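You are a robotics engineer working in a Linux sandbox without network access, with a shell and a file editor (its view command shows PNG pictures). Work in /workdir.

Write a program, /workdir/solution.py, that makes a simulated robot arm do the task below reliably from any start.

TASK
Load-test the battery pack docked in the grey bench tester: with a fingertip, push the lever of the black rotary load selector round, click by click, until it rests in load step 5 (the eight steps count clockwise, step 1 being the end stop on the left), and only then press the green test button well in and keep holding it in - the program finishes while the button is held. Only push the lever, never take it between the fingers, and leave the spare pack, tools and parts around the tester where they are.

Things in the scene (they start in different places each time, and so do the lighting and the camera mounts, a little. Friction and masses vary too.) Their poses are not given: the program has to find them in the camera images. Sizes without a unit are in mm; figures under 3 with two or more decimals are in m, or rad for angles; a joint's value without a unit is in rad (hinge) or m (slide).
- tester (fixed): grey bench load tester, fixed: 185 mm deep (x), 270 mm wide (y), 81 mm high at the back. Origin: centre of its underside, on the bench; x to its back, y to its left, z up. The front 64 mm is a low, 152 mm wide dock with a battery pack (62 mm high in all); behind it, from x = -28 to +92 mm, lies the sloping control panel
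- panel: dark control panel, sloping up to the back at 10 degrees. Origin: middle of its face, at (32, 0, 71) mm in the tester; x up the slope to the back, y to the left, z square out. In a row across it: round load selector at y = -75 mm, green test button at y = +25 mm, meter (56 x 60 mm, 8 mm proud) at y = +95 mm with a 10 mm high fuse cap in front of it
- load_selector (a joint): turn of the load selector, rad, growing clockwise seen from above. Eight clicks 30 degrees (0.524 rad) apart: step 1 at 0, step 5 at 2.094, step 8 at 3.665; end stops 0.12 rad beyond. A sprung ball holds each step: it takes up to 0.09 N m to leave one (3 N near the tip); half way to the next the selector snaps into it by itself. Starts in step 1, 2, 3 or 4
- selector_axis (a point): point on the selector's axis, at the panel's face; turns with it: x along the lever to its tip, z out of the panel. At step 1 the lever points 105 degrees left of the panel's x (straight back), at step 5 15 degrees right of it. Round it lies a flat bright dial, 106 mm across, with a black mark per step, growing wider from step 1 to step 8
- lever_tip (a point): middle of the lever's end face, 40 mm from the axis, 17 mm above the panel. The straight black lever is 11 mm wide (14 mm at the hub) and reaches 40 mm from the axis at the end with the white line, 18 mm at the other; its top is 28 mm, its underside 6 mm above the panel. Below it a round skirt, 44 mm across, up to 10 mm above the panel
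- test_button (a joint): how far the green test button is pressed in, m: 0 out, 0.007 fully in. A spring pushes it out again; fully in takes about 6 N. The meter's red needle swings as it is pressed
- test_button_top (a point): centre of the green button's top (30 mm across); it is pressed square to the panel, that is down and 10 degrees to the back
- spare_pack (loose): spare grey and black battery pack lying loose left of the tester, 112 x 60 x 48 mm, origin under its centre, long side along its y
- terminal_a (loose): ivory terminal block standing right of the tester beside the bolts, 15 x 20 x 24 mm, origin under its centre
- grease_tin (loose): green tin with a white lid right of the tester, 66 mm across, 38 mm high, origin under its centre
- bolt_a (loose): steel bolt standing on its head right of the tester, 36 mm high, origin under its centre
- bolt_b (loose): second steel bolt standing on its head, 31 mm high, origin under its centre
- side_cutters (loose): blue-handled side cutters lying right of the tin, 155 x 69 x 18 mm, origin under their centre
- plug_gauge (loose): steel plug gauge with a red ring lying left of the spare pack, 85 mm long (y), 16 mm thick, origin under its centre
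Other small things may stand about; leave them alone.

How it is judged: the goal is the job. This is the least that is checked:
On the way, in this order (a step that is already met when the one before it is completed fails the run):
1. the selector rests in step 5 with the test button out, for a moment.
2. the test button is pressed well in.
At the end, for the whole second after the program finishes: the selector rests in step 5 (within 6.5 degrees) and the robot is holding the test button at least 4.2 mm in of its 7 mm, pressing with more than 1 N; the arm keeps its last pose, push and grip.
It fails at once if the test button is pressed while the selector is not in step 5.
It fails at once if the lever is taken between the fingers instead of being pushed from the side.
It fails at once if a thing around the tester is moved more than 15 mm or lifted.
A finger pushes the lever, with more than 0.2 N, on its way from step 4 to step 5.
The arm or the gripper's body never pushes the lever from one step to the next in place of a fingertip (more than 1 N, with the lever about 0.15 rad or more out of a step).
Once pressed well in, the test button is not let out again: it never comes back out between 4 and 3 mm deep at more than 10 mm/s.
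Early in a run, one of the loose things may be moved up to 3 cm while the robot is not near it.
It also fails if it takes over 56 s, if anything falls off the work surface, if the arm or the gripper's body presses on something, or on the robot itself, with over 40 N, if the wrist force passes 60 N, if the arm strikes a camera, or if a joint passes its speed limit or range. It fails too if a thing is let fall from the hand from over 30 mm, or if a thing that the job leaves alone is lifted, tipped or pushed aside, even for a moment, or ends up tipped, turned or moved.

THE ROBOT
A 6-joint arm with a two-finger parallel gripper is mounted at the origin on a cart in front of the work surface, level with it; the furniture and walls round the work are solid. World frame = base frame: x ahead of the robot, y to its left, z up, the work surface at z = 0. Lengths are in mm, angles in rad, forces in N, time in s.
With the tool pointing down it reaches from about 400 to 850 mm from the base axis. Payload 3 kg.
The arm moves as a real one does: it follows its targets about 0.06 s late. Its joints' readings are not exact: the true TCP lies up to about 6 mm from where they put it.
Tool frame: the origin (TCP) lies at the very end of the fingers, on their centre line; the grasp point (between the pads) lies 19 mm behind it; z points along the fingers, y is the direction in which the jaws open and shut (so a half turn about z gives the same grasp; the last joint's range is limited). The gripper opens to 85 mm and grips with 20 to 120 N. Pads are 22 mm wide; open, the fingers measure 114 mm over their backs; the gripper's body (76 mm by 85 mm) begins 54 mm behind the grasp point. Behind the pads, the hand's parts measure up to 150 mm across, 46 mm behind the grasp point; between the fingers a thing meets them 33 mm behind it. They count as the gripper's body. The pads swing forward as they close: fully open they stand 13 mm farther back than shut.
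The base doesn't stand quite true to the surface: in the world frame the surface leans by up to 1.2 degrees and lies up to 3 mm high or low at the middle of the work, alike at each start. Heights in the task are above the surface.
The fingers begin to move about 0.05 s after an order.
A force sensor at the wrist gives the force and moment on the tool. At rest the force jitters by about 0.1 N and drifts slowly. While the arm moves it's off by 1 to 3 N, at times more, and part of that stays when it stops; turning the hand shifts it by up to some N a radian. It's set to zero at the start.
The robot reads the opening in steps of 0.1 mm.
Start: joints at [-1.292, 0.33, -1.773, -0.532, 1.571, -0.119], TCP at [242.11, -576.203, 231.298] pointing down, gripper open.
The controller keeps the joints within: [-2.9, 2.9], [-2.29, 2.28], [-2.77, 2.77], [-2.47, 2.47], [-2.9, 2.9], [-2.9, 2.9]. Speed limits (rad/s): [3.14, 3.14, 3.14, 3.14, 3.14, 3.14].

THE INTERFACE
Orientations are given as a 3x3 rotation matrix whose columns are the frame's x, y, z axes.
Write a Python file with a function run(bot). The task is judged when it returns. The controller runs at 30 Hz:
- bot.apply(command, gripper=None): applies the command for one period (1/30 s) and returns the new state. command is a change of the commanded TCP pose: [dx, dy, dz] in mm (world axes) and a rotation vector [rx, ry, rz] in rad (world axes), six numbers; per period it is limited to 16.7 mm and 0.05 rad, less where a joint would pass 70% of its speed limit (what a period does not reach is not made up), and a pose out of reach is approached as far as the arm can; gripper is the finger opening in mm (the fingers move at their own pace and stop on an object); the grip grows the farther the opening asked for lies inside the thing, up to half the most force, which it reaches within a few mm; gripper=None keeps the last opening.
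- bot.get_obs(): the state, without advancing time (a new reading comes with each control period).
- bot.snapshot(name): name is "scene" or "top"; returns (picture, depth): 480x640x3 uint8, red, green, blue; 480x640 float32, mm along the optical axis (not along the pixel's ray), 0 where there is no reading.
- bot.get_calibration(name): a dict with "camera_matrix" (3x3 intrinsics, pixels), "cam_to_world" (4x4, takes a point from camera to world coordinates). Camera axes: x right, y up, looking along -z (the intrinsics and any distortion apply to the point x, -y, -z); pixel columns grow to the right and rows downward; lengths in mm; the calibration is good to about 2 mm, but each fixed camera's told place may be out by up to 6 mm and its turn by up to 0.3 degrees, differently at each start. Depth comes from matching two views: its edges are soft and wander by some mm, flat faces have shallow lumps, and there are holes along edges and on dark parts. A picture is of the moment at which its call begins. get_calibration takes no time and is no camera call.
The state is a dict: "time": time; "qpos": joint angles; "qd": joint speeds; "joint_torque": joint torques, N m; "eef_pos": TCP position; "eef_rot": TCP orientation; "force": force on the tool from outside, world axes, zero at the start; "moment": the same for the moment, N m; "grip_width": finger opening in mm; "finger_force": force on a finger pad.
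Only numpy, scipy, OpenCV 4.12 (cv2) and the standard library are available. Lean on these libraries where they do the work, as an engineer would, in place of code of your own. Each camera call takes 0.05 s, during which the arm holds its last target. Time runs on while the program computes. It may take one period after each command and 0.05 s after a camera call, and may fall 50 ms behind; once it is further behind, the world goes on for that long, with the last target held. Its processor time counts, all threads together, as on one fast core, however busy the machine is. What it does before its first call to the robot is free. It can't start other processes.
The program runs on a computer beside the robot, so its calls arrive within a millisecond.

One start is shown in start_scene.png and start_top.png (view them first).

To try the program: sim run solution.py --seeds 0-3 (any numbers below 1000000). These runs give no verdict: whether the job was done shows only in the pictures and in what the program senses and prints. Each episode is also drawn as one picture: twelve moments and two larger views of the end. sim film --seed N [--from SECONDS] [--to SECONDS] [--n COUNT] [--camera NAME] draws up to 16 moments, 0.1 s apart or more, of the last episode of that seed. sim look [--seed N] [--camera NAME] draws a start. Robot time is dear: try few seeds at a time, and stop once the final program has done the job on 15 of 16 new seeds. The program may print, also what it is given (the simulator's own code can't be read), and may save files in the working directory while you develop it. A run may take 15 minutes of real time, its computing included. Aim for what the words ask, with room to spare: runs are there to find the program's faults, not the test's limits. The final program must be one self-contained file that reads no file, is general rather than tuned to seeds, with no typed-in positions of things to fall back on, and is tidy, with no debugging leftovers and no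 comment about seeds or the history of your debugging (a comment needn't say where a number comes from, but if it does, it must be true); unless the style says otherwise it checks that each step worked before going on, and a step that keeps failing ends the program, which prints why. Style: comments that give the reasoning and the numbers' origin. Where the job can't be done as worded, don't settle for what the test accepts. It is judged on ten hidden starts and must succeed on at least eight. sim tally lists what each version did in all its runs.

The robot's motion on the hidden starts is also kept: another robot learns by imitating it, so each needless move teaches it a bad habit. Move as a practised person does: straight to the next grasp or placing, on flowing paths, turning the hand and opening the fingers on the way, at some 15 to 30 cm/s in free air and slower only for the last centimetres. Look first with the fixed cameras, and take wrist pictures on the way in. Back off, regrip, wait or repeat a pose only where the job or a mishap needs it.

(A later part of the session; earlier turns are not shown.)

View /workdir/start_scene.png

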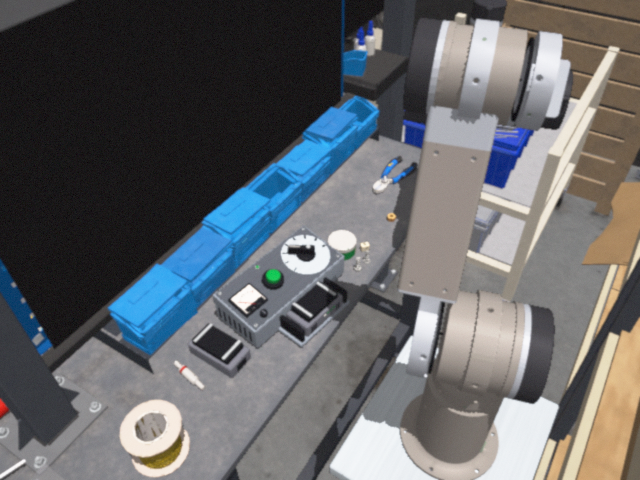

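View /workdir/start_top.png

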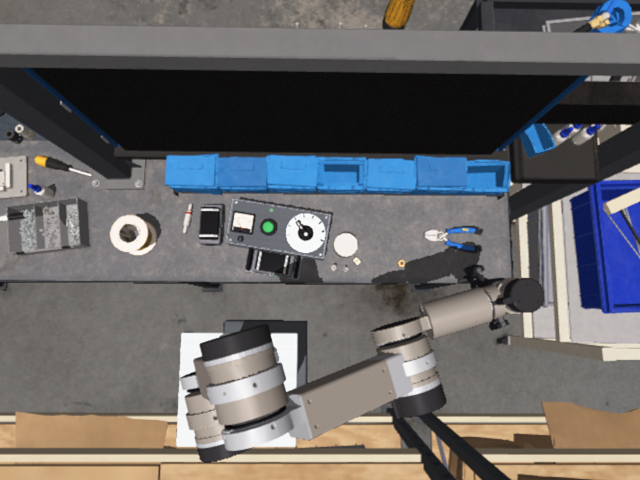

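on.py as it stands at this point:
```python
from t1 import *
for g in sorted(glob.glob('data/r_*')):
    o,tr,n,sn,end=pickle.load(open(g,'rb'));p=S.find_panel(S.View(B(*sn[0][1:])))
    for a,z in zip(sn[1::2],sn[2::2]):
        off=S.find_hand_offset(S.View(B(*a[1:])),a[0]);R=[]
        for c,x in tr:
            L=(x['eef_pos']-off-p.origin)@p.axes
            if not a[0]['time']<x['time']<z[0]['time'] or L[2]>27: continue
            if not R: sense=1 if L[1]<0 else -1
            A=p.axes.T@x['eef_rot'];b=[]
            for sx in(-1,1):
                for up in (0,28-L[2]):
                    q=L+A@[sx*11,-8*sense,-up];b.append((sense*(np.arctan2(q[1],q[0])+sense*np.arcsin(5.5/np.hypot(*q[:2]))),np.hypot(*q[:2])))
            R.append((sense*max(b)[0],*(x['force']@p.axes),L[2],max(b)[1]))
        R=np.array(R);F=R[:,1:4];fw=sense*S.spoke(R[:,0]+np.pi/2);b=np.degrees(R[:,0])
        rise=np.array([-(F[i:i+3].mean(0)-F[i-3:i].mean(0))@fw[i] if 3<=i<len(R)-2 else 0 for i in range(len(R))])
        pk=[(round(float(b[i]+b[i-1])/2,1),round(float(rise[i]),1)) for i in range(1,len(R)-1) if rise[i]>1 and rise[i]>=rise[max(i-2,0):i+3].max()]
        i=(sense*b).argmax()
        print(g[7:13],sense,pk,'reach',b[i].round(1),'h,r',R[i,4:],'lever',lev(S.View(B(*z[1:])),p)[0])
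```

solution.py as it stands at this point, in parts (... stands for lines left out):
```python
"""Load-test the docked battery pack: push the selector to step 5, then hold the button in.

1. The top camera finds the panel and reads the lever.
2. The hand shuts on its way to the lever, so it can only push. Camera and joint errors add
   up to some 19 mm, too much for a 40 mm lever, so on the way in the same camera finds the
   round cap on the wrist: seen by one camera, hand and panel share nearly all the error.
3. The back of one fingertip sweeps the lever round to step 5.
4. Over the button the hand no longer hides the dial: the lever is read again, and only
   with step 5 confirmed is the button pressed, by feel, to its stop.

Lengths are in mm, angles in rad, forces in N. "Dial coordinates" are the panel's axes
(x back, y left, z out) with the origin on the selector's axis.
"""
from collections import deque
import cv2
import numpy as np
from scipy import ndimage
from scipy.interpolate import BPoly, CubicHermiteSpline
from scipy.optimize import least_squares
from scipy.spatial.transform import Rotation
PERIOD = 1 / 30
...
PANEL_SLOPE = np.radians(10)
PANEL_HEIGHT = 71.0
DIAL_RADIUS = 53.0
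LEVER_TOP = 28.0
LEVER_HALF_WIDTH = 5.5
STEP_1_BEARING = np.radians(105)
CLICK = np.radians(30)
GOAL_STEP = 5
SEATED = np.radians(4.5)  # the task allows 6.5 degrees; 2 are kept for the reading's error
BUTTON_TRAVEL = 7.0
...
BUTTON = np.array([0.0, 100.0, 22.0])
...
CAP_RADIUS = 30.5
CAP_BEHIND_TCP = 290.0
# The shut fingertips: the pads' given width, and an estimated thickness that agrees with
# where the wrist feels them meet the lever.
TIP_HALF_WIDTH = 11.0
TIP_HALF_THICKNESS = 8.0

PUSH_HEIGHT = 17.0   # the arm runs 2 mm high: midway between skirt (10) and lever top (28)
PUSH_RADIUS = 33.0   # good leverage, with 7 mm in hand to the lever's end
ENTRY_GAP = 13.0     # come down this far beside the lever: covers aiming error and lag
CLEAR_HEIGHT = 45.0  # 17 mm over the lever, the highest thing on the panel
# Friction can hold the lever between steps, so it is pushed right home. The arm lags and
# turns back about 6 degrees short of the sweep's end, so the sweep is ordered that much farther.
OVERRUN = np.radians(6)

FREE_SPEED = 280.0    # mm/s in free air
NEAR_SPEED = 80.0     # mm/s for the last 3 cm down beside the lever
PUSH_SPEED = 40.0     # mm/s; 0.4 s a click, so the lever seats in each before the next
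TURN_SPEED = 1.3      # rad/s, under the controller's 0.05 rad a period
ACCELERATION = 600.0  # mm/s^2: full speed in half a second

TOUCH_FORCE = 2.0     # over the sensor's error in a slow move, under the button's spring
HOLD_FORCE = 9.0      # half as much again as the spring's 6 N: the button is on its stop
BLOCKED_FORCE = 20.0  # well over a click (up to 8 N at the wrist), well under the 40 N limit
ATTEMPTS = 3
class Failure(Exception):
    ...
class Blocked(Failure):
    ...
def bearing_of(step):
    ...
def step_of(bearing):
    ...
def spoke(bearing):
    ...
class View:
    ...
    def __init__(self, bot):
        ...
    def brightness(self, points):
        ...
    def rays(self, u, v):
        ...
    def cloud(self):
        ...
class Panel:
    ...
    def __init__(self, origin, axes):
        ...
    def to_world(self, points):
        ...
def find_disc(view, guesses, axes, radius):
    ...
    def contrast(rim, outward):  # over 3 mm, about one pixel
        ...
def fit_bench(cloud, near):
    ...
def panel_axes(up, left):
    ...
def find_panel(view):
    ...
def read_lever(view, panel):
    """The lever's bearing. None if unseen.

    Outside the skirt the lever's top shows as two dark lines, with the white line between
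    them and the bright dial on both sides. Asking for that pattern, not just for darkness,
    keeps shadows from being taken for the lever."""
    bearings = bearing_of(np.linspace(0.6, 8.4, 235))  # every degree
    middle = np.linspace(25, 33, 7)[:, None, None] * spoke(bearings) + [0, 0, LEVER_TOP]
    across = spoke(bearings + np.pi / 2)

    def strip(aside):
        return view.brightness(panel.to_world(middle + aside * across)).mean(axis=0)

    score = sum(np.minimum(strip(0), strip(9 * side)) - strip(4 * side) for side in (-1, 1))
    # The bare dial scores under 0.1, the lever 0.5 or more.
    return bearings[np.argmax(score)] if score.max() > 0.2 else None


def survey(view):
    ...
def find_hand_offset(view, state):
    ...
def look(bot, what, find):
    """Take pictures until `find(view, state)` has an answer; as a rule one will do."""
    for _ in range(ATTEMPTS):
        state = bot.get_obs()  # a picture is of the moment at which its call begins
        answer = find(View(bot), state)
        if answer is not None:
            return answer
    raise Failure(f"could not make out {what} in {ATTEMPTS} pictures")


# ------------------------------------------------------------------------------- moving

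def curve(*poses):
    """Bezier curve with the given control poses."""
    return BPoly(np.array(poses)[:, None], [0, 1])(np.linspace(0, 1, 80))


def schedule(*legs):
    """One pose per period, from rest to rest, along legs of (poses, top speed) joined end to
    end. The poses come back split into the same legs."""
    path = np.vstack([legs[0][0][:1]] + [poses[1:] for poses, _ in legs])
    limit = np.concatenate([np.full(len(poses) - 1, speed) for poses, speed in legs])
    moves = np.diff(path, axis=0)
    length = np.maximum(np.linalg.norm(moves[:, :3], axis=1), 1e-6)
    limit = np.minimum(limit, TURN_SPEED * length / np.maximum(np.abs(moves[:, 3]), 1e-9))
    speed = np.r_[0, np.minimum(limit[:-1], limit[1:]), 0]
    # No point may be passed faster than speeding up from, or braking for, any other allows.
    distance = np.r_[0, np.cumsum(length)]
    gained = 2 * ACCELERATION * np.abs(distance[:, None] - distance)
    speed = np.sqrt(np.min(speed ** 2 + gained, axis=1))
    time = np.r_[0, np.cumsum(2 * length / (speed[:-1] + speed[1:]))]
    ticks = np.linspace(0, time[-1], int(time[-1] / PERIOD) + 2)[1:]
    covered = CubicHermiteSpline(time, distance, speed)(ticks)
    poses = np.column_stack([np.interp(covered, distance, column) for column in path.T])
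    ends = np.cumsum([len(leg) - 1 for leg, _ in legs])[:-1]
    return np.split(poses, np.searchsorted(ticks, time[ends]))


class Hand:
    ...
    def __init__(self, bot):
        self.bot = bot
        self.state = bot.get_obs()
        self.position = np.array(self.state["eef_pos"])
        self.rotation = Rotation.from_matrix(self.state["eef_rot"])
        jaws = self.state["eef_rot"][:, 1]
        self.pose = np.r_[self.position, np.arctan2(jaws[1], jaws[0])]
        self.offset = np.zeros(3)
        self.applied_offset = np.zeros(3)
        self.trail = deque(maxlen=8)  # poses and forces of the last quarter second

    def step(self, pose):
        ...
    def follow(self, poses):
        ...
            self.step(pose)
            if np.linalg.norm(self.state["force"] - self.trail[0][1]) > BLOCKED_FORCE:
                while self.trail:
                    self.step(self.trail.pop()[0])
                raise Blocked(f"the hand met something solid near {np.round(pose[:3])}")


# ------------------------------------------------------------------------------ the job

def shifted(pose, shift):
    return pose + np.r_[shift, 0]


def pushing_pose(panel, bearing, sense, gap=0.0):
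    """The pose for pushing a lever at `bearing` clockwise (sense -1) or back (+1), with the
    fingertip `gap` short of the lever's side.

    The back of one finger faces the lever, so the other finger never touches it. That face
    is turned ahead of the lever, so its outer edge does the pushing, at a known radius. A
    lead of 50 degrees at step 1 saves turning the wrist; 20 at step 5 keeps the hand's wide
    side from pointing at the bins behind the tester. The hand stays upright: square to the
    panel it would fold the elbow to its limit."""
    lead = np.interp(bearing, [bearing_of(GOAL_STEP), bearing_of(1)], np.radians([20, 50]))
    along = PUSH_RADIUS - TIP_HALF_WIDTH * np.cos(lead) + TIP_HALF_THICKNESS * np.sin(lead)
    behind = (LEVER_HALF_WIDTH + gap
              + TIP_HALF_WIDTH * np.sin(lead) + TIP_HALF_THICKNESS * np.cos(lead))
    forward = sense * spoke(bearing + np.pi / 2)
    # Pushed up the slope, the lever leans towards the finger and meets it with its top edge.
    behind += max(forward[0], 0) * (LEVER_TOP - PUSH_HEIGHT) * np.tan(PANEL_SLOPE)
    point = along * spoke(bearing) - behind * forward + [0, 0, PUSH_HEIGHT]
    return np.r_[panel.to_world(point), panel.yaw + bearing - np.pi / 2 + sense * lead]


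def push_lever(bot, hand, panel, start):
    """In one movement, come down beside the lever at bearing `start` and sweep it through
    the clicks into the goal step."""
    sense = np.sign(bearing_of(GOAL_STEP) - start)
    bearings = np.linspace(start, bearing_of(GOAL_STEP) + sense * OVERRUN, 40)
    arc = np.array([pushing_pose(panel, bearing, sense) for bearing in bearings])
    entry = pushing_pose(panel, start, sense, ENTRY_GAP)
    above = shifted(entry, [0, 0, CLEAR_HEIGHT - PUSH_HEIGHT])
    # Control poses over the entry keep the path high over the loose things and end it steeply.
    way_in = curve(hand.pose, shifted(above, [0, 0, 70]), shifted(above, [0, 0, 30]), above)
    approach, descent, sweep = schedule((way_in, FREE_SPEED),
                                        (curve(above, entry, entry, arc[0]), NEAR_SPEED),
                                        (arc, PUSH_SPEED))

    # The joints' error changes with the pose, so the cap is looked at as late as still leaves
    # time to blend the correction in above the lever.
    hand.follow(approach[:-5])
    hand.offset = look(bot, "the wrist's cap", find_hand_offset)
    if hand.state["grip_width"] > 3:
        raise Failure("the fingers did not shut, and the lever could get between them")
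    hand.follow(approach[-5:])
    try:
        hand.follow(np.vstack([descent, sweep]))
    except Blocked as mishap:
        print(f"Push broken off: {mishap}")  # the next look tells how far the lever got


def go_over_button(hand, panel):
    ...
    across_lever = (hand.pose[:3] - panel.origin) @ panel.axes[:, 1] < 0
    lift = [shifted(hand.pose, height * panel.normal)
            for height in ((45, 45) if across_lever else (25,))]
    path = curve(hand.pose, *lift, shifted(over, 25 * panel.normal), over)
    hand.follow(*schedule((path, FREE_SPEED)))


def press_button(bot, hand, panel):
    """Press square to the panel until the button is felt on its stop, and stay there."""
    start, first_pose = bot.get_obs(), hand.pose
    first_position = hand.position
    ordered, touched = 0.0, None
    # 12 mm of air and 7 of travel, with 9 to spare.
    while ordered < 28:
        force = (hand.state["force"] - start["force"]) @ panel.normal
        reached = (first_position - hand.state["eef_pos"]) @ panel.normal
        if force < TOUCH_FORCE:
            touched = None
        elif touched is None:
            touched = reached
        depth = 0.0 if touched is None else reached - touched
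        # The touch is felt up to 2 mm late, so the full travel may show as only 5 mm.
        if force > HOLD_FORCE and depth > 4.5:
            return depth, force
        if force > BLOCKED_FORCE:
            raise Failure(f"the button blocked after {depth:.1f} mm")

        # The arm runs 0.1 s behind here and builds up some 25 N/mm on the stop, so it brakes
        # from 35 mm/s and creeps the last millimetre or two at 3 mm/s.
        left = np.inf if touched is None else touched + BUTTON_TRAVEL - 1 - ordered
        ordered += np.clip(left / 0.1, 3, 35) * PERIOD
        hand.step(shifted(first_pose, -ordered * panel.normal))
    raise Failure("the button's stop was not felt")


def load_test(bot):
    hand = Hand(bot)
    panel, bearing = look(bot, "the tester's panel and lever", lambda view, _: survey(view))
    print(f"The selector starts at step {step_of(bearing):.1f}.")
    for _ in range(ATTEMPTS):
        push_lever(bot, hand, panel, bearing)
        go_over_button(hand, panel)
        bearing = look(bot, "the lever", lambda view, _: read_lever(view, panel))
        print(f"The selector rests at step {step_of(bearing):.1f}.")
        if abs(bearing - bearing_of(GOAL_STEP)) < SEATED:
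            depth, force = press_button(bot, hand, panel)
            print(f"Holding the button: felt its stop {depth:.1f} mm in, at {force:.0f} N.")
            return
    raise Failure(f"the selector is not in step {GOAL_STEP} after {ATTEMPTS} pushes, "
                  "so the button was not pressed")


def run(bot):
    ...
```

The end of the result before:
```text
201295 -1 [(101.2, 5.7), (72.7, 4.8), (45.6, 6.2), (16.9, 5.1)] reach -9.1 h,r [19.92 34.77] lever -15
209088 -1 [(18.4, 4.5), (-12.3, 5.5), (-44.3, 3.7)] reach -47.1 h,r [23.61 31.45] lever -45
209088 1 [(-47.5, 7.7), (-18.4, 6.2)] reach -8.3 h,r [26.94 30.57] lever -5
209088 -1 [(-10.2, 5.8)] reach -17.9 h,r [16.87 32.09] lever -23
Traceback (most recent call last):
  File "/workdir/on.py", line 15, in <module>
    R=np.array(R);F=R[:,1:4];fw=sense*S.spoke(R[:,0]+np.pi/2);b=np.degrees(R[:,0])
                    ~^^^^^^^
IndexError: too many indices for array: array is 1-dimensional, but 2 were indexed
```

```bash
cd /workdir; sed -i 's/^        R=np.array(R);F/        if not R: continue\n&/; s/^    for a,z in zip/    sn=[s for s in sn if not 0<s[0]["time"]<.2]\n&/' on.py; python3 on.py
```

```text
201295 -1 [(101.2, 5.7), (72.7, 4.8), (45.6, 6.2), (16.9, 5.1)] reach -9.1 h,r [19.92 34.77] lever -15
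209088 -1 [(18.4, 4.5), (-12.3, 5.5), (-44.3, 3.7)] reach -47.1 h,r [23.61 31.45] lever -45
209088 1 [(-47.5, 7.7), (-18.4, 6.2)] reach -8.3 h,r [26.94 30.57] lever -5
209088 -1 [(-10.2, 5.8)] reach -17.9 h,r [16.87 32.09] lever -23
210987 -1 [(47.5, 3.1), (15.7, 4.0)] reach -8.3 h,r [16.44 33.75] lever -14
225620 -1 [(74.5, 6.3), (45.5, 5.0), (14.9, 4.3), (-14.1, 1.4)] reach -14.5 h,r [18.62 33.26] lever -15
226171 -1 [(103.1, 5.5), (76.6, 5.7), (49.6, 5.7), (22.0, 4.8)] reach -7.4 h,r [16.84 34.51] lever -14
226490 -1 [(40.0, 4.9), (10.6, 3.8)] reach -10.4 h,r [19.23 33.49] lever -15
```

```bash
cd /workdir; python3 - <<'E'
s=open('solution.py').read()
def cut(a,b,new):
    global s
    i=s.index(a);j=s.index(b,i) if b else len(s);s=s[:i]+new+s[j:]
def rep(a,b):
    global s
    assert a in s,a
    s=s.replace(a,b)
rep('''3. The back of one fingertip sweeps the lever round to step 5.
''','''3. The back of one fingertip sweeps the lever round. The wrist feels where the last click
   begins, and the sweep ends one click farther on, in step 5.
''')
cut('PUSH_HEIGHT =','FREE_SPEED','''PUSH_HEIGHT = 18.0          # about midway between the skirt (10) and the lever's top (28)
PUSH_RADIUS = 33.0          # good leverage, with 7 mm in hand to the lever's end
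CLEAR_HEIGHT = 45.0         # 17 mm over the lever, the highest thing on the panel
ENTRY_GAP = np.radians(23)  # come down 13 mm beside the lever: covers aiming error and lag
AIM_ERROR = np.radians(10)  # 6 mm at the fingertip; up to 4 were measured after the cap's fix

''')
rep('''def schedule(*legs):
    """One pose per period, from rest to rest, along legs of (poses, top speed) joined end to
    end. The poses come back split into the same legs."""''','''def schedule(*legs, end_speed=0.0):
    """One pose per period, starting from rest, along legs of (poses, top speed) joined end
    to end. The poses come back split into the same legs."""''')
rep('limit[1:]), 0]','limit[1:]), end_speed]')
cut('        self.trail = deque','# ------------------------------------------------------------------------------ the job','''        self.trim = np.zeros(3)
        # The poses and forces of the last quarter second.
        self.trail = deque([(self.pose, self.state["force"])] * 8, maxlen=8)

    @property
    def tip(self):
        """Where the joints say the fingertips are, in the camera's terms."""
        return self.state["eef_pos"] - self.applied_offset

    def step(self, pose, precise=False):
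        """Command a pose for one period. A new offset is blended in, so nothing jerks.

        Besides following two periods late, the arm strays 2 to 3 mm from a slow path. In a
        precise move that error is trimmed out, at a gain low enough not to ring."""
        self.applied_offset += 0.25 * (self.offset - self.applied_offset)
        self.trim += 0.15 * (self.trail[-3][0][:3] - self.tip if precise else -self.trim)
        position = pose[:3] + self.applied_offset + self.trim
        rotation = Rotation.from_euler("ZX", [pose[3] + np.pi / 2, np.pi])
        turn = (rotation * self.rotation.inv()).as_rotvec()
        self.state = self.bot.apply(np.r_[position - self.position, turn], gripper=0)
        self.pose, self.position, self.rotation = pose, position, rotation
        self.trail.append((pose, self.state["force"]))

    def follow(self, poses, precise=False):
        """Go through the poses, backing off the way the hand came if it meets something
        solid. The sensor's zero shifts as the hand turns, so only a quick change counts."""
        for pose in poses:
            self.step(pose, precise)
            if np.linalg.norm(self.state["force"] - self.trail[0][1]) > BLOCKED_FORCE:
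                for earlier, _ in list(self.trail)[-2::-1]:
                    self.step(earlier)
                self.trail.extend([self.trail[-1]] * self.trail.maxlen)  # forget the knock
                raise Blocked(f"the hand met something solid near {np.round(pose[:3])}")


''')
cut('def pushing_pose','    The back of one finger faces','''def pushing_pose(panel, bearing, sense):
    """The pose in which a fingertip touches the side of a lever at `bearing`, to push it
    clockwise (sense -1) or back (+1).

''')
rep('''    lead = np.interp(bearing, [bearing_of(GOAL_STEP), bearing_of(1)], np.radians([20, 50]))''','''    lead = np.interp(step_of(bearing), [0, GOAL_STEP], np.radians([55, 20]))''')
rep("lead of 50 degrees at step 1 saves turning the wrist; 20 at step 5 keeps the hand's wide\n    side from pointing at the bins behind the tester. The hand stays upright: square to the\n    panel it would","lead of up to 55 degrees at first saves turning the wrist; 20 at step 5 keeps the hand's\n    wide side from pointing at the bins behind the tester. The hand stays upright: square to\n    the panel it would")
rep('''    behind = (LEVER_HALF_WIDTH + gap
              + TIP_HALF_WIDTH * np.sin(lead) + TIP_HALF_THICKNESS * np.cos(lead))''','''    behind = LEVER_HALF_WIDTH + TIP_HALF_WIDTH * np.sin(lead) + TIP_HALF_THICKNESS * np.cos(lead)''')
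cut('def push_lever','    # The joints\' error','''def sweep(hand, panel, bearing, sense, error):
    """Sweep the fingertip round from `bearing` until the lever is home in the goal step.

    Friction can hold the lever from about 9 degrees either side of a step, which is hardly
    more than the camera's aim is good for. So the aiming error (at first `error`; returned
    at the end) is measured by feel: the force jumps by 3 N or more as the fingertip meets
    the lever in the last step before the goal."""
    goal = bearing_of(GOAL_STEP)
    stride = PUSH_SPEED * PERIOD / PUSH_RADIUS
    reached, forces, best_jump = [], [], TOUCH_FORCE
    while (left := sense * (goal + error - bearing)) > 0.25 * stride:
        bearing += sense * min(stride, 0.6 * left)  # ease into the step
        hand.follow([pushing_pose(panel, bearing, sense)], precise=True)
        tangent = panel.axes @ spoke(bearing + np.pi / 2)
        reached.append(bearing + (hand.tip - hand.pose[:3]) @ tangent / PUSH_RADIUS)
        forces.append(hand.state["force"])
        if len(forces) >= 6:  # three readings each side of the jump average out the noise
            jump = -sense * (np.mean(forces[-3:], axis=0) - np.mean(forces[-6:-3], axis=0)) @ tangent
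            miss = np.mean(reached[-4:-2]) - (goal - sense * CLICK)
            if jump > best_jump and abs(miss) < AIM_ERROR:
                best_jump, error = jump, miss
    return error


def push_lever(bot, hand, panel, start, error):
    """In one movement, come down beside the lever at bearing `start` and push it through
    the clicks into the goal step. Takes and returns the aiming error, as `sweep` does."""
    sense = np.sign(bearing_of(GOAL_STEP) - start)
    entry = pushing_pose(panel, start - sense * ENTRY_GAP, sense)
    above = shifted(entry, [0, 0, CLEAR_HEIGHT - PUSH_HEIGHT])
    # Control poses over the entry keep the path high over the loose things and end it steeply.
    way_in = curve(hand.pose, shifted(above, [0, 0, 70]), shifted(above, [0, 0, 30]), above)
    # The first third of the gap rounds the way down into the sweep.
    run_up = start - sense * ENTRY_GAP * 2 / 3
    way_down = curve(above, entry, pushing_pose(panel, run_up, sense))
    approach, descent = schedule((way_in, FREE_SPEED), (way_down, NEAR_SPEED), end_speed=PUSH_SPEED)

''')
cut('    try:\n        hand.follow(np.vstack','def press_button','''    try:
        hand.follow(descent, precise=True)
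        return sweep(hand, panel, run_up, sense, error)
    except Blocked as mishap:
        print(f"Push broken off: {mishap}")  # the next look tells how far the lever got
        return error


def go_over_button(hand, panel, pushed_back):
    """Lift away from the lever, so as not to drag on it, and arc to 12 mm over the button."""
    # The upright fingertips meet the sloping button with their rear edge; aiming 4 mm to the
    # front brings that edge nearer the button's middle.
    over = np.r_[panel.to_world(BUTTON + [-4, 0, 12]), hand.pose[3]]
    clockwise = spoke(hand.pose[3])
    if pushed_back:  # the lever is between hand and button: rise fully before crossing it
        lift = [shifted(hand.pose, 15 * clockwise + [0, 0, 45])] * 2
    else:
        lift = [shifted(hand.pose, -15 * clockwise + [0, 0, 25])]
    path = curve(hand.pose, *lift, shifted(over, 25 * panel.normal), over)
    hand.follow(*schedule((path, FREE_SPEED)))


''')
rep('''    start, first_pose = bot.get_obs(), hand.pose
    first_position = hand.position
''','''    tare, first_pose = bot.get_obs()["force"], hand.pose
''')
rep('start["force"]','tare');rep('(first_position - hand.state["eef_pos"])','(first_pose[:3] - hand.tip)')
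rep('''    for _ in range(ATTEMPTS):
        push_lever(bot, hand, panel, bearing)
        go_over_button(hand, panel)
''','''    goal, error = bearing_of(GOAL_STEP), 0.0
    for _ in range(ATTEMPTS):
        error = push_lever(bot, hand, panel, bearing, error)
        go_over_button(hand, panel, pushed_back=bearing < goal)
''')
rep('abs(bearing - bearing_of(GOAL_STEP)) < SEATED','abs(bearing - goal) < SEATED')
rep('''            return
    raise Failure(f"the selector is not''','''            return
        if abs(bearing - goal) < CLICK - SEATED:
            # Stuck between steps, the lever stands where the fingertip left it: aim off by that.
            error = np.clip(error + goal - bearing, -AIM_ERROR, AIM_ERROR)
    raise Failure(f"the selector is not''')
rep('# The bare dial scores under 0.1, the lever 0.5 or more.','# The bare dial scores under 0.1, the lever from about 0.4 (in glare) to 1.')
rep('score.max() > 0.2 ','score.max() > 0.15 ')
open('solution.py','w').write(s)
E
cat solution.py wrap.txt > dev.py
cat dev.py > inj.py; cat >> inj.py <<'E'
_sw=sweep
def sweep(hand,panel,b,sense,error):
    global GOAL_STEP
    first=not hasattr(hand,'n');hand.n=1
    if first: GOAL_STEP=6 if b<.8 else 4.6
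    e=_sw(hand,panel,b,sense,error);GOAL_STEP=5;print('err',np.degrees(e))
    return e+(np.radians(12) if first and b>.8 else 0)
E
sim run inj.py --seeds 6-7 | tee o2.txt;  sim run dev.py --seeds 3-4 | tee o.txt; python3 on.py; python3 an.py 226171 226490 >/dev/null
```

View /workdir/v.png

```text
seed 6: ran (11.28 s)
  peaks (forces smoothed over 0.04 s; joint_speed as a share of its limit): {'wrist_N': 13.15, 'joint_speed': 0.41}
  printed:
    The selector starts at step 4.0.
    err 1.880046117325853
    The selector rests at step 6.0.
    err -3.528017790822466
    The selector rests at step 5.0.
    Holding the button: felt its stop 7.0 mm in, at 10 N.
    log 209088
seed 7: ran (10.88 s)
  peaks (forces smoothed over 0.04 s; joint_speed as a share of its limit): {'wrist_N': 12.08, 'joint_speed': 0.37}
  printed:
    The selector starts at step 2.0.
    err 0.0
    The selector rests at step 4.6.
    err -0.9999999999999791
    The selector rests at step 5.0.
    Holding the button: felt its stop 6.1 mm in, at 10 N.
    log 225620
seed 6 drawn, picture: /workdir/pics/film_17_6.png
seed 7 drawn, picture: /workdir/pics/film_17_7.png
2 run
seed 3: ran (9.15 s)
  peaks (forces smoothed over 0.04 s; joint_speed as a share of its limit): {'wrist_N': 13.02, 'joint_speed': 0.35}
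  printed:
    The selector starts at step 1.0.
    The selector rests at step 5.0.
    Holding the button: felt its stop 6.5 mm in, at 10 N.
    log 226171
seed 4: ran (8.25 s)
  peaks (forces smoothed over 0.04 s; joint_speed as a share of its limit): {'wrist_N': 12.2, 'joint_speed': 0.3}
  printed:
    The selector starts at step 3.0.
    The selector rests at step 5.0.
    Holding the button: felt its stop 7.1 mm in, at 10 N.
    log 226490
seed 3 drawn, picture: /workdir/pics/film_19_3.png
seed 4 drawn, picture: /workdir/pics/film_19_4.png
2 run
201295 -1 [(101.2, 5.7), (72.7, 4.8), (45.6, 6.2), (16.9, 5.1)] reach -9.1 h,r [19.92 34.77] lever -15
209088 -1 [(34.2, 1.1), (18.9, 6.1), (-11.8, 6.8), (-41.5, 1.6)] reach -41.9 h,r [17.36 33.63] lever -45
209088 1 [(-49.3, 5.7), (-19.6, 3.3)] reach -19.2 h,r [20.11 33.81] lever -14
210987 -1 [(47.5, 3.1), (15.7, 4.0)] reach -8.3 h,r [16.44 33.75] lever -14
225620 -1 [(93.8, 1.1), (79.7, 6.5), (47.5, 5.2), (14.3, 4.4)] reach 0.3 h,r [18.06 35.72] lever -2
225620 -1 [(15.3, 1.2), (-12.7, 2.7)] reach -14.2 h,r [17.99 33.34] lever -15
226171 -1 [(102.1, 4.1), (74.3, 4.7), (45.7, 5.3), (19.4, 5.0)] reach -7.0 h,r [18.11 34.89] lever -14
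226490 -1 [(64.8, 1.4), (43.6, 5.2), (14.4, 5.0), (-13.1, 4.4)] reach -13.5 h,r [17.98 33.55] lever -15
```

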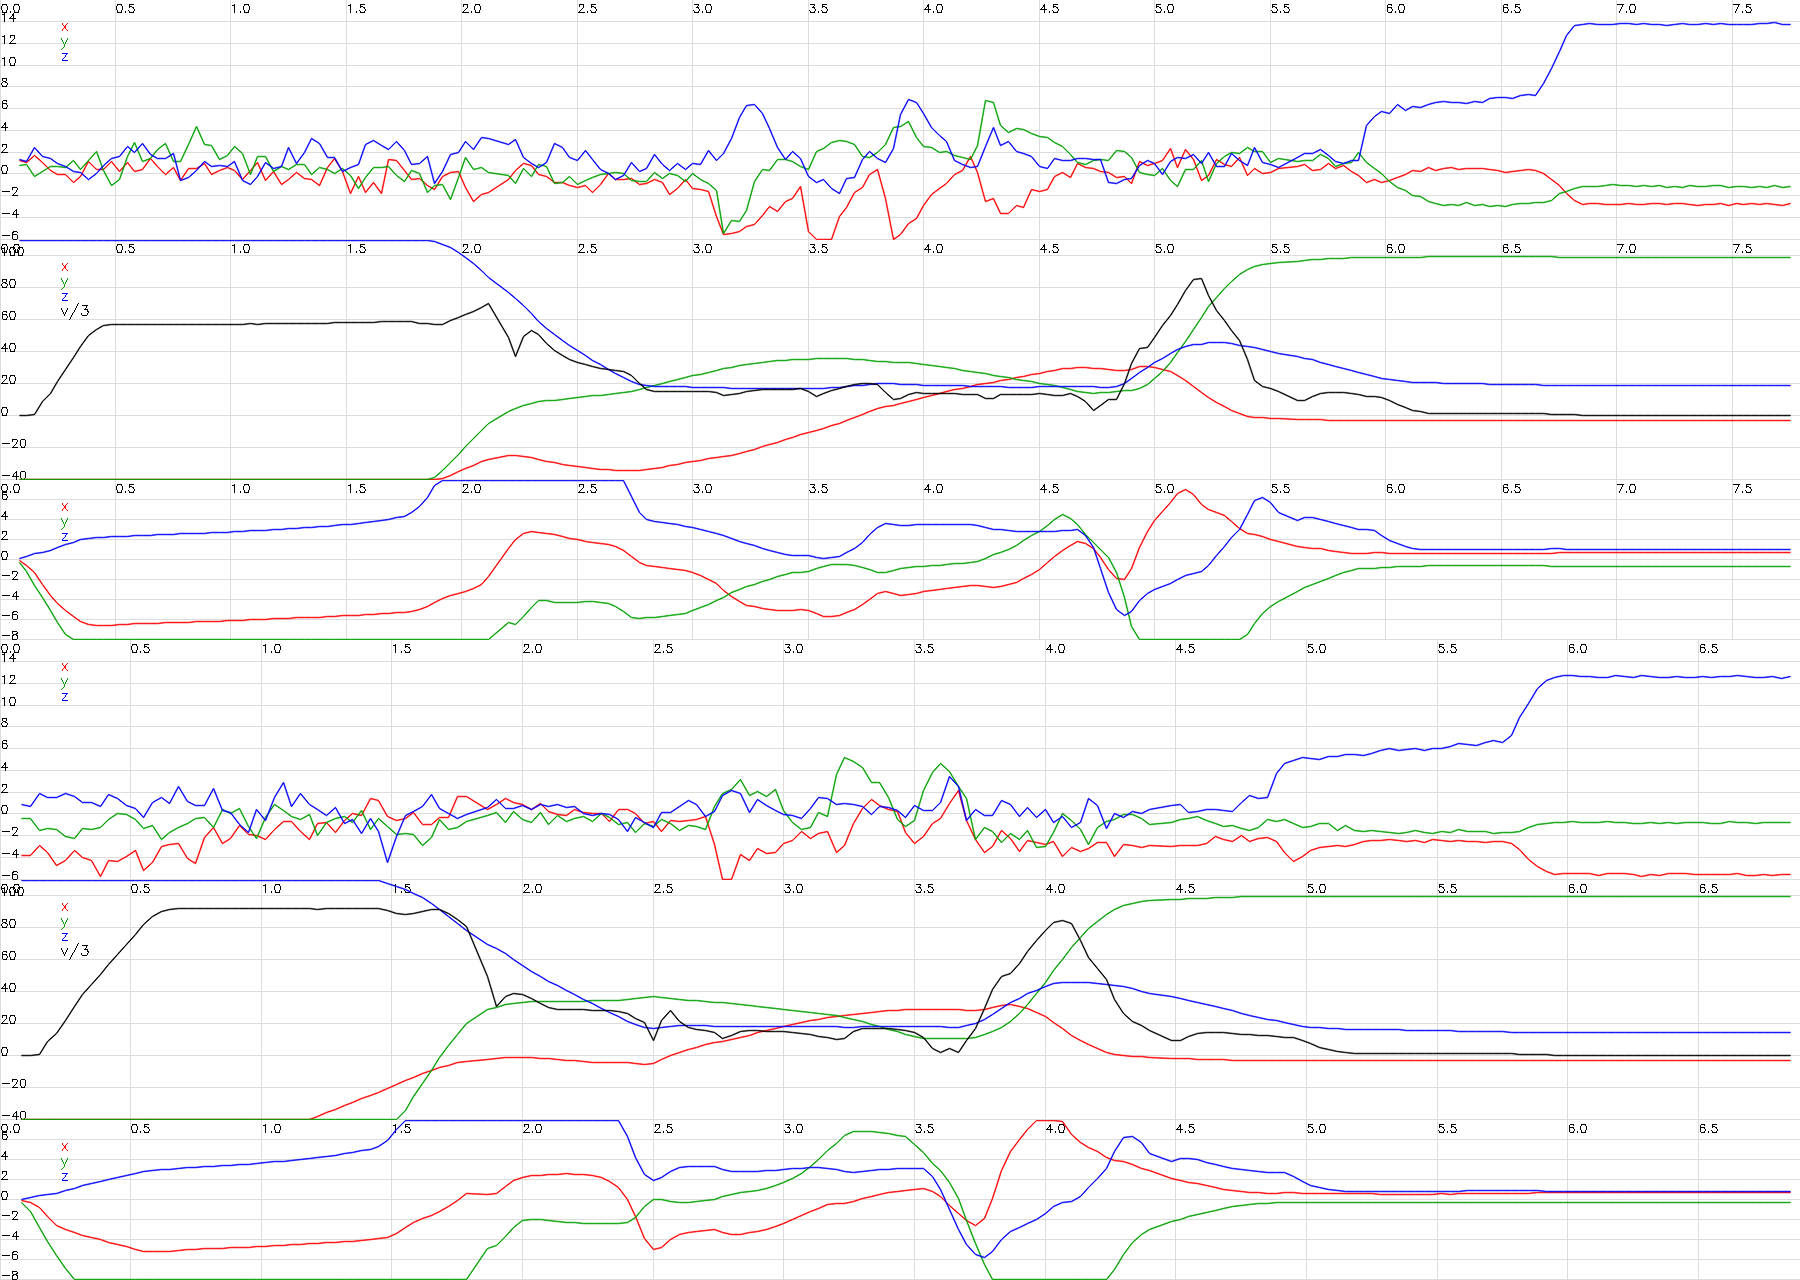

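```bash
cd /workdir; cat solution.py; awk 'length>100{print FILENAME": "FNR}' solution.py; sim tally
```

```text
"""Load-test the docked battery pack: push the selector to step 5, then hold the button in.

1. The top camera finds the panel and reads the lever.
2. The hand shuts on its way to the lever, so it can only push. Camera and joint errors add
   up to some 19 mm, too much for a 40 mm lever, so on the way in the same camera finds the
   round cap on the wrist: seen by one camera, hand and panel share nearly all the error.
3. The back of one fingertip sweeps the lever round. The wrist feels where the last click
   begins, and the sweep ends one click farther on, in step 5.
4. Over the button the hand no longer hides the dial: the lever is read again, and only
   with step 5 confirmed is the button pressed, by feel, to its stop.

Lengths are in mm, angles in rad, forces in N. "Dial coordinates" are the panel's axes
(x back, y left, z out) with the origin on the selector's axis.
"""
from collections import deque

import cv2
import numpy as np
from scipy import ndimage
from scipy.interpolate import BPoly, CubicHermiteSpline
from scipy.optimize import least_squares
from scipy.spatial.transform import Rotation

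PERIOD = 1 / 30

# The tester, from the task's description.
PANEL_SLOPE = np.radians(10)
PANEL_HEIGHT = 71.0
DIAL_RADIUS = 53.0
LEVER_TOP = 28.0
LEVER_HALF_WIDTH = 5.5
STEP_1_BEARING = np.radians(105)
CLICK = np.radians(30)
GOAL_STEP = 5
SEATED = np.radians(4.5)  # the task allows 6.5 degrees; 2 are kept for the reading's error
BUTTON_TRAVEL = 7.0
# The button's top in dial coordinates. Its height is not given: pictures and depth put it
# between 20 and 24 mm, which is near enough, since the press goes by feel.
BUTTON = np.array([0.0, 100.0, 22.0])

# The dark cap on the wrist lies on the tool's axis. Its radius was measured in the top
# camera's pictures, its distance in the depth and by touching the button.
CAP_RADIUS = 30.5
CAP_BEHIND_TCP = 290.0
# The shut fingertips: the pads' given width, and an estimated thickness that agrees with
# where the wrist feels them meet the lever.
TIP_HALF_WIDTH = 11.0
TIP_HALF_THICKNESS = 8.0

PUSH_HEIGHT = 18.0          # about midway between the skirt (10) and the lever's top (28)
PUSH_RADIUS = 33.0          # good leverage, with 7 mm in hand to the lever's end
CLEAR_HEIGHT = 45.0         # 17 mm over the lever, the highest thing on the panel
ENTRY_GAP = np.radians(23)  # come down 13 mm beside the lever: covers aiming error and lag
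AIM_ERROR = np.radians(10)  # 6 mm at the fingertip; up to 4 were measured after the cap's fix

FREE_SPEED = 280.0    # mm/s in free air
NEAR_SPEED = 80.0     # mm/s for the last 3 cm down beside the lever
PUSH_SPEED = 40.0     # mm/s; 0.4 s a click, so the lever seats in each before the next
TURN_SPEED = 1.3      # rad/s, under the controller's 0.05 rad a period
ACCELERATION = 600.0  # mm/s^2: full speed in half a second

TOUCH_FORCE = 2.0     # over the sensor's error in a slow move, under the button's spring
HOLD_FORCE = 9.0      # half as much again as the spring's 6 N: the button is on its stop
BLOCKED_FORCE = 20.0  # well over a click (up to 8 N at the wrist), well under the 40 N limit
ATTEMPTS = 3


class Failure(Exception):
    """A step did not work."""


class Blocked(Failure):
    """The hand ran into something and has backed off."""


def bearing_of(step):
    """The lever's direction in a load step, anticlockwise from the panel's x."""
    return STEP_1_BEARING - CLICK * (step - 1)


def step_of(bearing):
    """The load step, with its fraction, that a direction of the lever stands for."""
    return 1 + (STEP_1_BEARING - bearing) / CLICK


def spoke(bearing):
    """Unit vector(s) in the x-y plane."""
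    return np.stack([np.cos(bearing), np.sin(bearing), np.zeros_like(bearing)], axis=-1)


# ------------------------------------------------------------------------------- seeing

class View:
    """One picture from the top camera, with its geometry."""

    def __init__(self, bot):
        self.picture, self.depth = bot.snapshot("top")
        calibration = bot.get_calibration("top")
        self.matrix = np.asarray(calibration["camera_matrix"])
        pose = np.asarray(calibration["cam_to_world"])
        self.axes = pose[:3, :3] * [1, -1, -1]  # the intrinsics apply to x, -y, -z
        self.eye = pose[:3, 3]
        # In the logarithm a contrast is the same in light and in shade; the added 20 grey
        # levels keep the noise on black parts from being blown up.
        self.shade = np.log(cv2.cvtColor(self.picture, cv2.COLOR_RGB2GRAY) + np.float32(20))

    def brightness(self, points):
        """Log brightness of the picture where the world points (..., 3) appear."""
        u, v, w = np.moveaxis((points - self.eye) @ (self.axes @ self.matrix.T), -1, 0)
        return ndimage.map_coordinates(self.shade, [v / w, u / w], order=1, mode="nearest")

    def rays(self, u, v):
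        """World rays through pixels, scaled to 1 along the optical axis."""
        pixels = np.stack([u, v, np.ones_like(u)], axis=-1)
        return pixels @ (self.axes @ np.linalg.inv(self.matrix)).T

    def cloud(self):
        """World points of every other row and column: plenty for flat faces, and quick."""
        v, u = 2 * np.array(np.nonzero(self.depth[::2, ::2]))
        return self.eye + self.rays(u, v) * self.depth[v, u, None]


class Panel:
    """Pose of the dial coordinates, as the top camera has it."""

    def __init__(self, origin, axes):
        self.origin, self.axes = origin, axes
        self.normal = axes[:, 2]
        self.yaw = np.arctan2(axes[1, 0], axes[0, 0])

    def to_world(self, points):
        return self.origin + np.asarray(points) @ self.axes.T


def find_disc(view, guesses, axes, radius):
    """Centre of a disc parallel to the x-y plane of `axes`, near one of the guesses, and the
    share of its rim that was seen."""
    spokes = spoke(np.linspace(0, 2 * np.pi, 60, endpoint=False)) @ axes.T

    def contrast(rim, outward):  # over 3 mm, about one pixel
        return np.abs(view.brightness(rim + 1.5 * outward) - view.brightness(rim - 1.5 * outward))

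    # Capping each spoke's vote lets a faint whole circle beat a strong piece of an edge.
    votes = np.tanh(contrast(guesses[:, None] + radius * spokes, spokes) / 0.15)
    centre = guesses[np.argmax(votes.sum(axis=1))]

    # Then fit a circle to the sharpest edge near the rim on each spoke. Its radius is left
    # free, because blur makes a bright disc look about 1 mm larger.
    radii = radius + np.linspace(-4, 4, 33)
    edges = contrast(centre + radii[:, None, None] * spokes, spokes)
    rim = (radii[edges.argmax(axis=0), None] * spokes) @ axes[:, :2]
    fit = least_squares(lambda circle: np.linalg.norm(rim - circle[:2], axis=1) - circle[2],
                        [0, 0, radius], loss="cauchy", f_scale=0.7)
    seen = (np.abs(fit.fun) < 1.5) & (edges.max(axis=0) > 0.06)
    return centre + axes[:, :2] @ fit.x[:2], seen.mean()


def fit_bench(cloud, near):
    """The bench's point under `near` and its normal. A fit over 400 mm round the tester
    averages out the depth lumps, which are some mm high on the panel alone."""
    local = cloud - [near[0], near[1], 0]
    local = local[(np.hypot(local[:, 0], local[:, 1]) < 400) & (np.abs(local[:, 2]) < 25)]
    terms = np.c_[local[:, :2], np.ones(len(local))]
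    slope_x, slope_y, height = least_squares(lambda plane: terms @ plane - local[:, 2],
                                             np.zeros(3), loss="cauchy", f_scale=3).x
    normal = np.array([-slope_x, -slope_y, 1])
    return np.array([near[0], near[1], height]), normal / np.linalg.norm(normal)


def panel_axes(up, left):
    """The panel's axes from the bench's normal and the direction from dial to button."""
    back = np.cross(left, up)
    back /= np.linalg.norm(back)
    tester = np.column_stack([back, np.cross(up, back), up])
    return tester @ Rotation.from_euler("y", -PANEL_SLOPE).as_matrix()


def find_panel(view):
    """The panel is where a green spot has the dial 100 mm to its right. None if unseen."""
    hsv = cv2.cvtColor(view.picture, cv2.COLOR_RGB2HSV)
    _, _, stats, centroids = cv2.connectedComponentsWithStats(
        cv2.inRange(hsv, (50, 90, 60), (85, 255, 255)))
    # At 2.6 mm a pixel the 30 mm button covers about 100 pixels.
    area = stats[:, cv2.CC_STAT_AREA]
    cloud = view.cloud()
    for u, v in centroids[(area > 50) & (area < 220)]:
        ray = view.rays(u, v)
        height = PANEL_HEIGHT + BUTTON[2] * np.cos(PANEL_SLOPE)
        top = view.eye + ray * (height - view.eye[2]) / ray[2]
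        if np.linalg.norm(cloud - top, axis=1).min() > 25:
            continue  # something green, but not at the button's height
        bench, up = fit_bench(cloud, top)
        top = view.eye + ray * (height + (bench - view.eye) @ up) / (ray @ up)

        # The tester faces the robot; the search allows it a turn of 45 degrees either way.
        turns = [panel_axes(up, left) for left in spoke(np.radians(np.arange(45.0, 136.0)))]
        guesses = np.array([top - axes @ BUTTON for axes in turns])
        axes = turns[len(turns) // 2]
        for _ in range(2):  # the second pass has the slope facing the right way
            dial, seen = find_disc(view, guesses, axes, DIAL_RADIUS)
            axes = panel_axes(up, top - BUTTON[2] * axes[:, 2] - dial)
        if seen > 0.7:  # the real dial shows over 90% of its rim
            return Panel(dial, axes)
    return None


def read_lever(view, panel):
    """The lever's bearing. None if unseen.

    Outside the skirt the lever's top shows as two dark lines, with the white line between
    them and the bright dial on both sides. Asking for that pattern, not just for darkness,
    keeps shadows from being taken for the lever."""
    bearings = bearing_of(np.linspace(0.6, 8.4, 235))  # every degree
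    middle = np.linspace(25, 33, 7)[:, None, None] * spoke(bearings) + [0, 0, LEVER_TOP]
    across = spoke(bearings + np.pi / 2)

    def strip(aside):
        return view.brightness(panel.to_world(middle + aside * across)).mean(axis=0)

    score = sum(np.minimum(strip(0), strip(9 * side)) - strip(4 * side) for side in (-1, 1))
    # The bare dial scores under 0.1, the lever from about 0.4 (in glare) to 1.
    return bearings[np.argmax(score)] if score.max() > 0.15 else None


def survey(view):
    """The panel and the lever's bearing from one picture. None if either is unseen."""
    panel = find_panel(view)
    bearing = None if panel is None else read_lever(view, panel)
    return None if bearing is None else (panel, bearing)


def find_hand_offset(view, state):
    """What to add to a place seen by the camera to get the robot's reading for it, from
    the wrist's cap. None if the cap is not seen."""
    axes = state["eef_rot"]
    told = state["eef_pos"] - CAP_BEHIND_TCP * axes[:, 2]
    local = (view.cloud() - told) @ axes
    # Camera and joint errors together leave the cap within 20 mm of where it is told to be.
    aside = np.hypot(local[:, 0], local[:, 1])
    face = local[(aside < CAP_RADIUS + 20) & (np.abs(local[:, 2]) < 20)]
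    if len(face) < 30:
        return None
    # Depth gives the cap's height, but its edges wander; the picture gives the centre.
    middle = np.median(face, axis=0)
    nearest = np.argsort(np.linalg.norm((face - middle)[:, :2], axis=1))[:len(face) // 2]
    middle[2] = np.median(face[nearest, 2])
    grid = np.mgrid[-12:13:1.5, -12:13:1.5, :1].reshape(3, -1).T
    cap, seen = find_disc(view, told + (middle + grid) @ axes.T, axes, CAP_RADIUS)
    return told - cap if seen > 0.5 else None  # part of the rim is dark on dark


def look(bot, what, find):
    """Take pictures until `find(view, state)` has an answer; as a rule one will do."""
    for _ in range(ATTEMPTS):
        state = bot.get_obs()  # a picture is of the moment at which its call begins
        answer = find(View(bot), state)
        if answer is not None:
            return answer
    raise Failure(f"could not make out {what} in {ATTEMPTS} pictures")


# ------------------------------------------------------------------------------- moving

def curve(*poses):
    """Bezier curve with the given control poses."""
    return BPoly(np.array(poses)[:, None], [0, 1])(np.linspace(0, 1, 80))


def schedule(*legs, end_speed=0.0):
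    """One pose per period, starting from rest, along legs of (poses, top speed) joined end
    to end. The poses come back split into the same legs."""
    path = np.vstack([legs[0][0][:1]] + [poses[1:] for poses, _ in legs])
    limit = np.concatenate([np.full(len(poses) - 1, speed) for poses, speed in legs])
    moves = np.diff(path, axis=0)
    length = np.maximum(np.linalg.norm(moves[:, :3], axis=1), 1e-6)
    limit = np.minimum(limit, TURN_SPEED * length / np.maximum(np.abs(moves[:, 3]), 1e-9))
    speed = np.r_[0, np.minimum(limit[:-1], limit[1:]), end_speed]
    # No point may be passed faster than speeding up from, or braking for, any other allows.
    distance = np.r_[0, np.cumsum(length)]
    gained = 2 * ACCELERATION * np.abs(distance[:, None] - distance)
    speed = np.sqrt(np.min(speed ** 2 + gained, axis=1))
    time = np.r_[0, np.cumsum(2 * length / (speed[:-1] + speed[1:]))]
    ticks = np.linspace(0, time[-1], int(time[-1] / PERIOD) + 2)[1:]
    covered = CubicHermiteSpline(time, distance, speed)(ticks)
    poses = np.column_stack([np.interp(covered, distance, column) for column in path.T])
    ends = np.cumsum([len(leg) - 1 for leg, _ in legs])[:-1]
    return np.split(poses, np.searchsorted(ticks, time[ends]))


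class Hand:
    """The shut hand, pointing straight down. A pose is (x, y, z, yaw): the fingertips' place
    as the top camera would see it, and the bearing of the jaws' direction."""

    def __init__(self, bot):
        self.bot = bot
        self.state = bot.get_obs()
        self.position = np.array(self.state["eef_pos"])
        self.rotation = Rotation.from_matrix(self.state["eef_rot"])
        jaws = self.state["eef_rot"][:, 1]
        self.pose = np.r_[self.position, np.arctan2(jaws[1], jaws[0])]
        self.offset = np.zeros(3)
        self.applied_offset = np.zeros(3)
        self.trim = np.zeros(3)
        # The poses and forces of the last quarter second.
        self.trail = deque([(self.pose, self.state["force"])] * 8, maxlen=8)

    @property
    def tip(self):
        """Where the joints say the fingertips are, in the camera's terms."""
        return self.state["eef_pos"] - self.applied_offset

    def step(self, pose, precise=False):
        """Command a pose for one period. A new offset is blended in, so nothing jerks.

        Besides following two periods late, the arm strays 2 to 3 mm from a slow path. In a
        precise move that error is trimmed out, at a gain low enough not to ring."""
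        self.applied_offset += 0.25 * (self.offset - self.applied_offset)
        self.trim += 0.15 * (self.trail[-3][0][:3] - self.tip if precise else -self.trim)
        position = pose[:3] + self.applied_offset + self.trim
        rotation = Rotation.from_euler("ZX", [pose[3] + np.pi / 2, np.pi])
        turn = (rotation * self.rotation.inv()).as_rotvec()
        self.state = self.bot.apply(np.r_[position - self.position, turn], gripper=0)
        self.pose, self.position, self.rotation = pose, position, rotation
        self.trail.append((pose, self.state["force"]))

    def follow(self, poses, precise=False):
        """Go through the poses, backing off the way the hand came if it meets something
        solid. The sensor's zero shifts as the hand turns, so only a quick change counts."""
        for pose in poses:
            self.step(pose, precise)
            if np.linalg.norm(self.state["force"] - self.trail[0][1]) > BLOCKED_FORCE:
                for earlier, _ in list(self.trail)[-2::-1]:
                    self.step(earlier)
                self.trail.extend([self.trail[-1]] * self.trail.maxlen)  # forget the knock
                raise Blocked(f"the hand met something solid near {np.round(pose[:3])}")


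# ------------------------------------------------------------------------------ the job

def shifted(pose, shift):
    return pose + np.r_[shift, 0]


def pushing_pose(panel, bearing, sense):
    """The pose in which a fingertip touches the side of a lever at `bearing`, to push it
    clockwise (sense -1) or back (+1).

    The back of one finger faces the lever, so the other finger never touches it. That face
    is turned ahead of the lever, so its outer edge does the pushing, at a known radius. A
    lead of up to 55 degrees at first saves turning the wrist; 20 at step 5 keeps the hand's
    wide side from pointing at the bins behind the tester. The hand stays upright: square to
    the panel it would fold the elbow to its limit."""
    lead = np.interp(step_of(bearing), [0, GOAL_STEP], np.radians([55, 20]))
    along = PUSH_RADIUS - TIP_HALF_WIDTH * np.cos(lead) + TIP_HALF_THICKNESS * np.sin(lead)
    behind = LEVER_HALF_WIDTH + TIP_HALF_WIDTH * np.sin(lead) + TIP_HALF_THICKNESS * np.cos(lead)
    forward = sense * spoke(bearing + np.pi / 2)
    # Pushed up the slope, the lever leans towards the finger and meets it with its top edge.
    behind += max(forward[0], 0) * (LEVER_TOP - PUSH_HEIGHT) * np.tan(PANEL_SLOPE)
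    point = along * spoke(bearing) - behind * forward + [0, 0, PUSH_HEIGHT]
    return np.r_[panel.to_world(point), panel.yaw + bearing - np.pi / 2 + sense * lead]


def sweep(hand, panel, bearing, sense, error):
    """Sweep the fingertip round from `bearing` until the lever is home in the goal step.

    Friction can hold the lever from about 9 degrees either side of a step, which is hardly
    more than the camera's aim is good for. So the aiming error (at first `error`; returned
    at the end) is measured by feel: the force jumps by 3 N or more as the fingertip meets
    the lever in the last step before the goal."""
    goal = bearing_of(GOAL_STEP)
    stride = PUSH_SPEED * PERIOD / PUSH_RADIUS
    reached, forces, best_jump = [], [], TOUCH_FORCE
    while (left := sense * (goal + error - bearing)) > 0.25 * stride:
        bearing += sense * min(stride, 0.6 * left)  # ease into the step
        hand.follow([pushing_pose(panel, bearing, sense)], precise=True)
        tangent = panel.axes @ spoke(bearing + np.pi / 2)
        reached.append(bearing + (hand.tip - hand.pose[:3]) @ tangent / PUSH_RADIUS)
        forces.append(hand.state["force"])
        if len(forces) >= 6:  # three readings each side of the jump average out the noise
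            jump = -sense * (np.mean(forces[-3:], axis=0) - np.mean(forces[-6:-3], axis=0)) @ tangent
            miss = np.mean(reached[-4:-2]) - (goal - sense * CLICK)
            if jump > best_jump and abs(miss) < AIM_ERROR:
                best_jump, error = jump, miss
    return error


def push_lever(bot, hand, panel, start, error):
    """In one movement, come down beside the lever at bearing `start` and push it through
    the clicks into the goal step. Takes and returns the aiming error, as `sweep` does."""
    sense = np.sign(bearing_of(GOAL_STEP) - start)
    entry = pushing_pose(panel, start - sense * ENTRY_GAP, sense)
    above = shifted(entry, [0, 0, CLEAR_HEIGHT - PUSH_HEIGHT])
    # Control poses over the entry keep the path high over the loose things and end it steeply.
    way_in = curve(hand.pose, shifted(above, [0, 0, 70]), shifted(above, [0, 0, 30]), above)
    # The first third of the gap rounds the way down into the sweep.
    run_up = start - sense * ENTRY_GAP * 2 / 3
    way_down = curve(above, entry, pushing_pose(panel, run_up, sense))
    approach, descent = schedule((way_in, FREE_SPEED), (way_down, NEAR_SPEED), end_speed=PUSH_SPEED)

    # The joints' error changes with the pose, so the cap is looked at as late as still leaves
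    # time to blend the correction in above the lever.
    hand.follow(approach[:-5])
    hand.offset = look(bot, "the wrist's cap", find_hand_offset)
    if hand.state["grip_width"] > 3:
        raise Failure("the fingers did not shut, and the lever could get between them")
    hand.follow(approach[-5:])
    try:
        hand.follow(descent, precise=True)
        return sweep(hand, panel, run_up, sense, error)
    except Blocked as mishap:
        print(f"Push broken off: {mishap}")  # the next look tells how far the lever got
        return error


def go_over_button(hand, panel, pushed_back):
    """Lift away from the lever, so as not to drag on it, and arc to 12 mm over the button."""
    # The upright fingertips meet the sloping button with their rear edge; aiming 4 mm to the
    # front brings that edge nearer the button's middle.
    over = np.r_[panel.to_world(BUTTON + [-4, 0, 12]), hand.pose[3]]
    clockwise = spoke(hand.pose[3])
    if pushed_back:  # the lever is between hand and button: rise fully before crossing it
        lift = [shifted(hand.pose, 15 * clockwise + [0, 0, 45])] * 2
    else:
        lift = [shifted(hand.pose, -15 * clockwise + [0, 0, 25])]
    path = curve(hand.pose, *lift, shifted(over, 25 * panel.normal), over)
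    hand.follow(*schedule((path, FREE_SPEED)))


def press_button(bot, hand, panel):
    """Press square to the panel until the button is felt on its stop, and stay there."""
    tare, first_pose = bot.get_obs()["force"], hand.pose
    ordered, touched = 0.0, None
    # 12 mm of air and 7 of travel, with 9 to spare.
    while ordered < 28:
        force = (hand.state["force"] - tare) @ panel.normal
        reached = (first_pose[:3] - hand.tip) @ panel.normal
        if force < TOUCH_FORCE:
            touched = None
        elif touched is None:
            touched = reached
        depth = 0.0 if touched is None else reached - touched
        # The touch is felt up to 2 mm late, so the full travel may show as only 5 mm.
        if force > HOLD_FORCE and depth > 4.5:
            return depth, force
        if force > BLOCKED_FORCE:
            raise Failure(f"the button blocked after {depth:.1f} mm")

        # The arm runs 0.1 s behind here and builds up some 25 N/mm on the stop, so it brakes
        # from 35 mm/s and creeps the last millimetre or two at 3 mm/s.
        left = np.inf if touched is None else touched + BUTTON_TRAVEL - 1 - ordered
        ordered += np.clip(left / 0.1, 3, 35) * PERIOD
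        hand.step(shifted(first_pose, -ordered * panel.normal))
    raise Failure("the button's stop was not felt")


def load_test(bot):
    hand = Hand(bot)
    panel, bearing = look(bot, "the tester's panel and lever", lambda view, _: survey(view))
    print(f"The selector starts at step {step_of(bearing):.1f}.")
    goal, error = bearing_of(GOAL_STEP), 0.0
    for _ in range(ATTEMPTS):
        error = push_lever(bot, hand, panel, bearing, error)
        go_over_button(hand, panel, pushed_back=bearing < goal)
        bearing = look(bot, "the lever", lambda view, _: read_lever(view, panel))
        print(f"The selector rests at step {step_of(bearing):.1f}.")
        if abs(bearing - goal) < SEATED:
            depth, force = press_button(bot, hand, panel)
            print(f"Holding the button: felt its stop {depth:.1f} mm in, at {force:.0f} N.")
            return
        if abs(bearing - goal) < CLICK - SEATED:
            # Stuck between steps, the lever stands where the fingertip left it: aim off by that.
            error = np.clip(error + goal - bearing, -AIM_ERROR, AIM_ERROR)
    raise Failure(f"the selector is not in step {GOAL_STEP} after {ATTEMPTS} pushes, "
                  "so the button was not pressed")


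def run(bot):
    try:
        load_test(bot)
    except Failure as failure:
        print(f"Stopped: {failure}")
solution.py: 380
version 1, grab.py: 4 runs, on seeds 0-3; peak wrist force 0 N, highest fall 0 mm, largest shift of a thing to be left alone 0 mm
version 2, hover.py: 2 runs, on seeds 0-1; peak wrist force 1 N, highest fall 0 mm, largest shift of a thing to be left alone 0 mm
version 3, dev.py: 2 runs, on seeds 2-3; peak wrist force 31 N, highest fall 0 mm, largest shift of a thing to be left alone 0 mm
version 4, dev.py: 4 runs, on seeds 4-7; peak wrist force 12 N, highest fall 0 mm, largest shift of a thing to be left alone 0 mm
version 5, inj.py: 2 runs, on seeds 6-7; peak wrist force 12 N, highest fall 0 mm, largest shift of a thing to be left alone 0 mm
version 6, dev.py: 1 runs, on seeds 7; peak wrist force 12 N, highest fall 0 mm, largest shift of a thing to be left alone 0 mm
version 7, inj.py: 2 runs, on seeds 6-7; peak wrist force 13 N, highest fall 0 mm, largest shift of a thing to be left alone 0 mm
version 8, dev.py: 2 runs, on seeds 3-4; peak wrist force 13 N, highest fall 0 mm, largest shift of a thing to be left alone 0 mm
The program as it stands hasn't run.
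```

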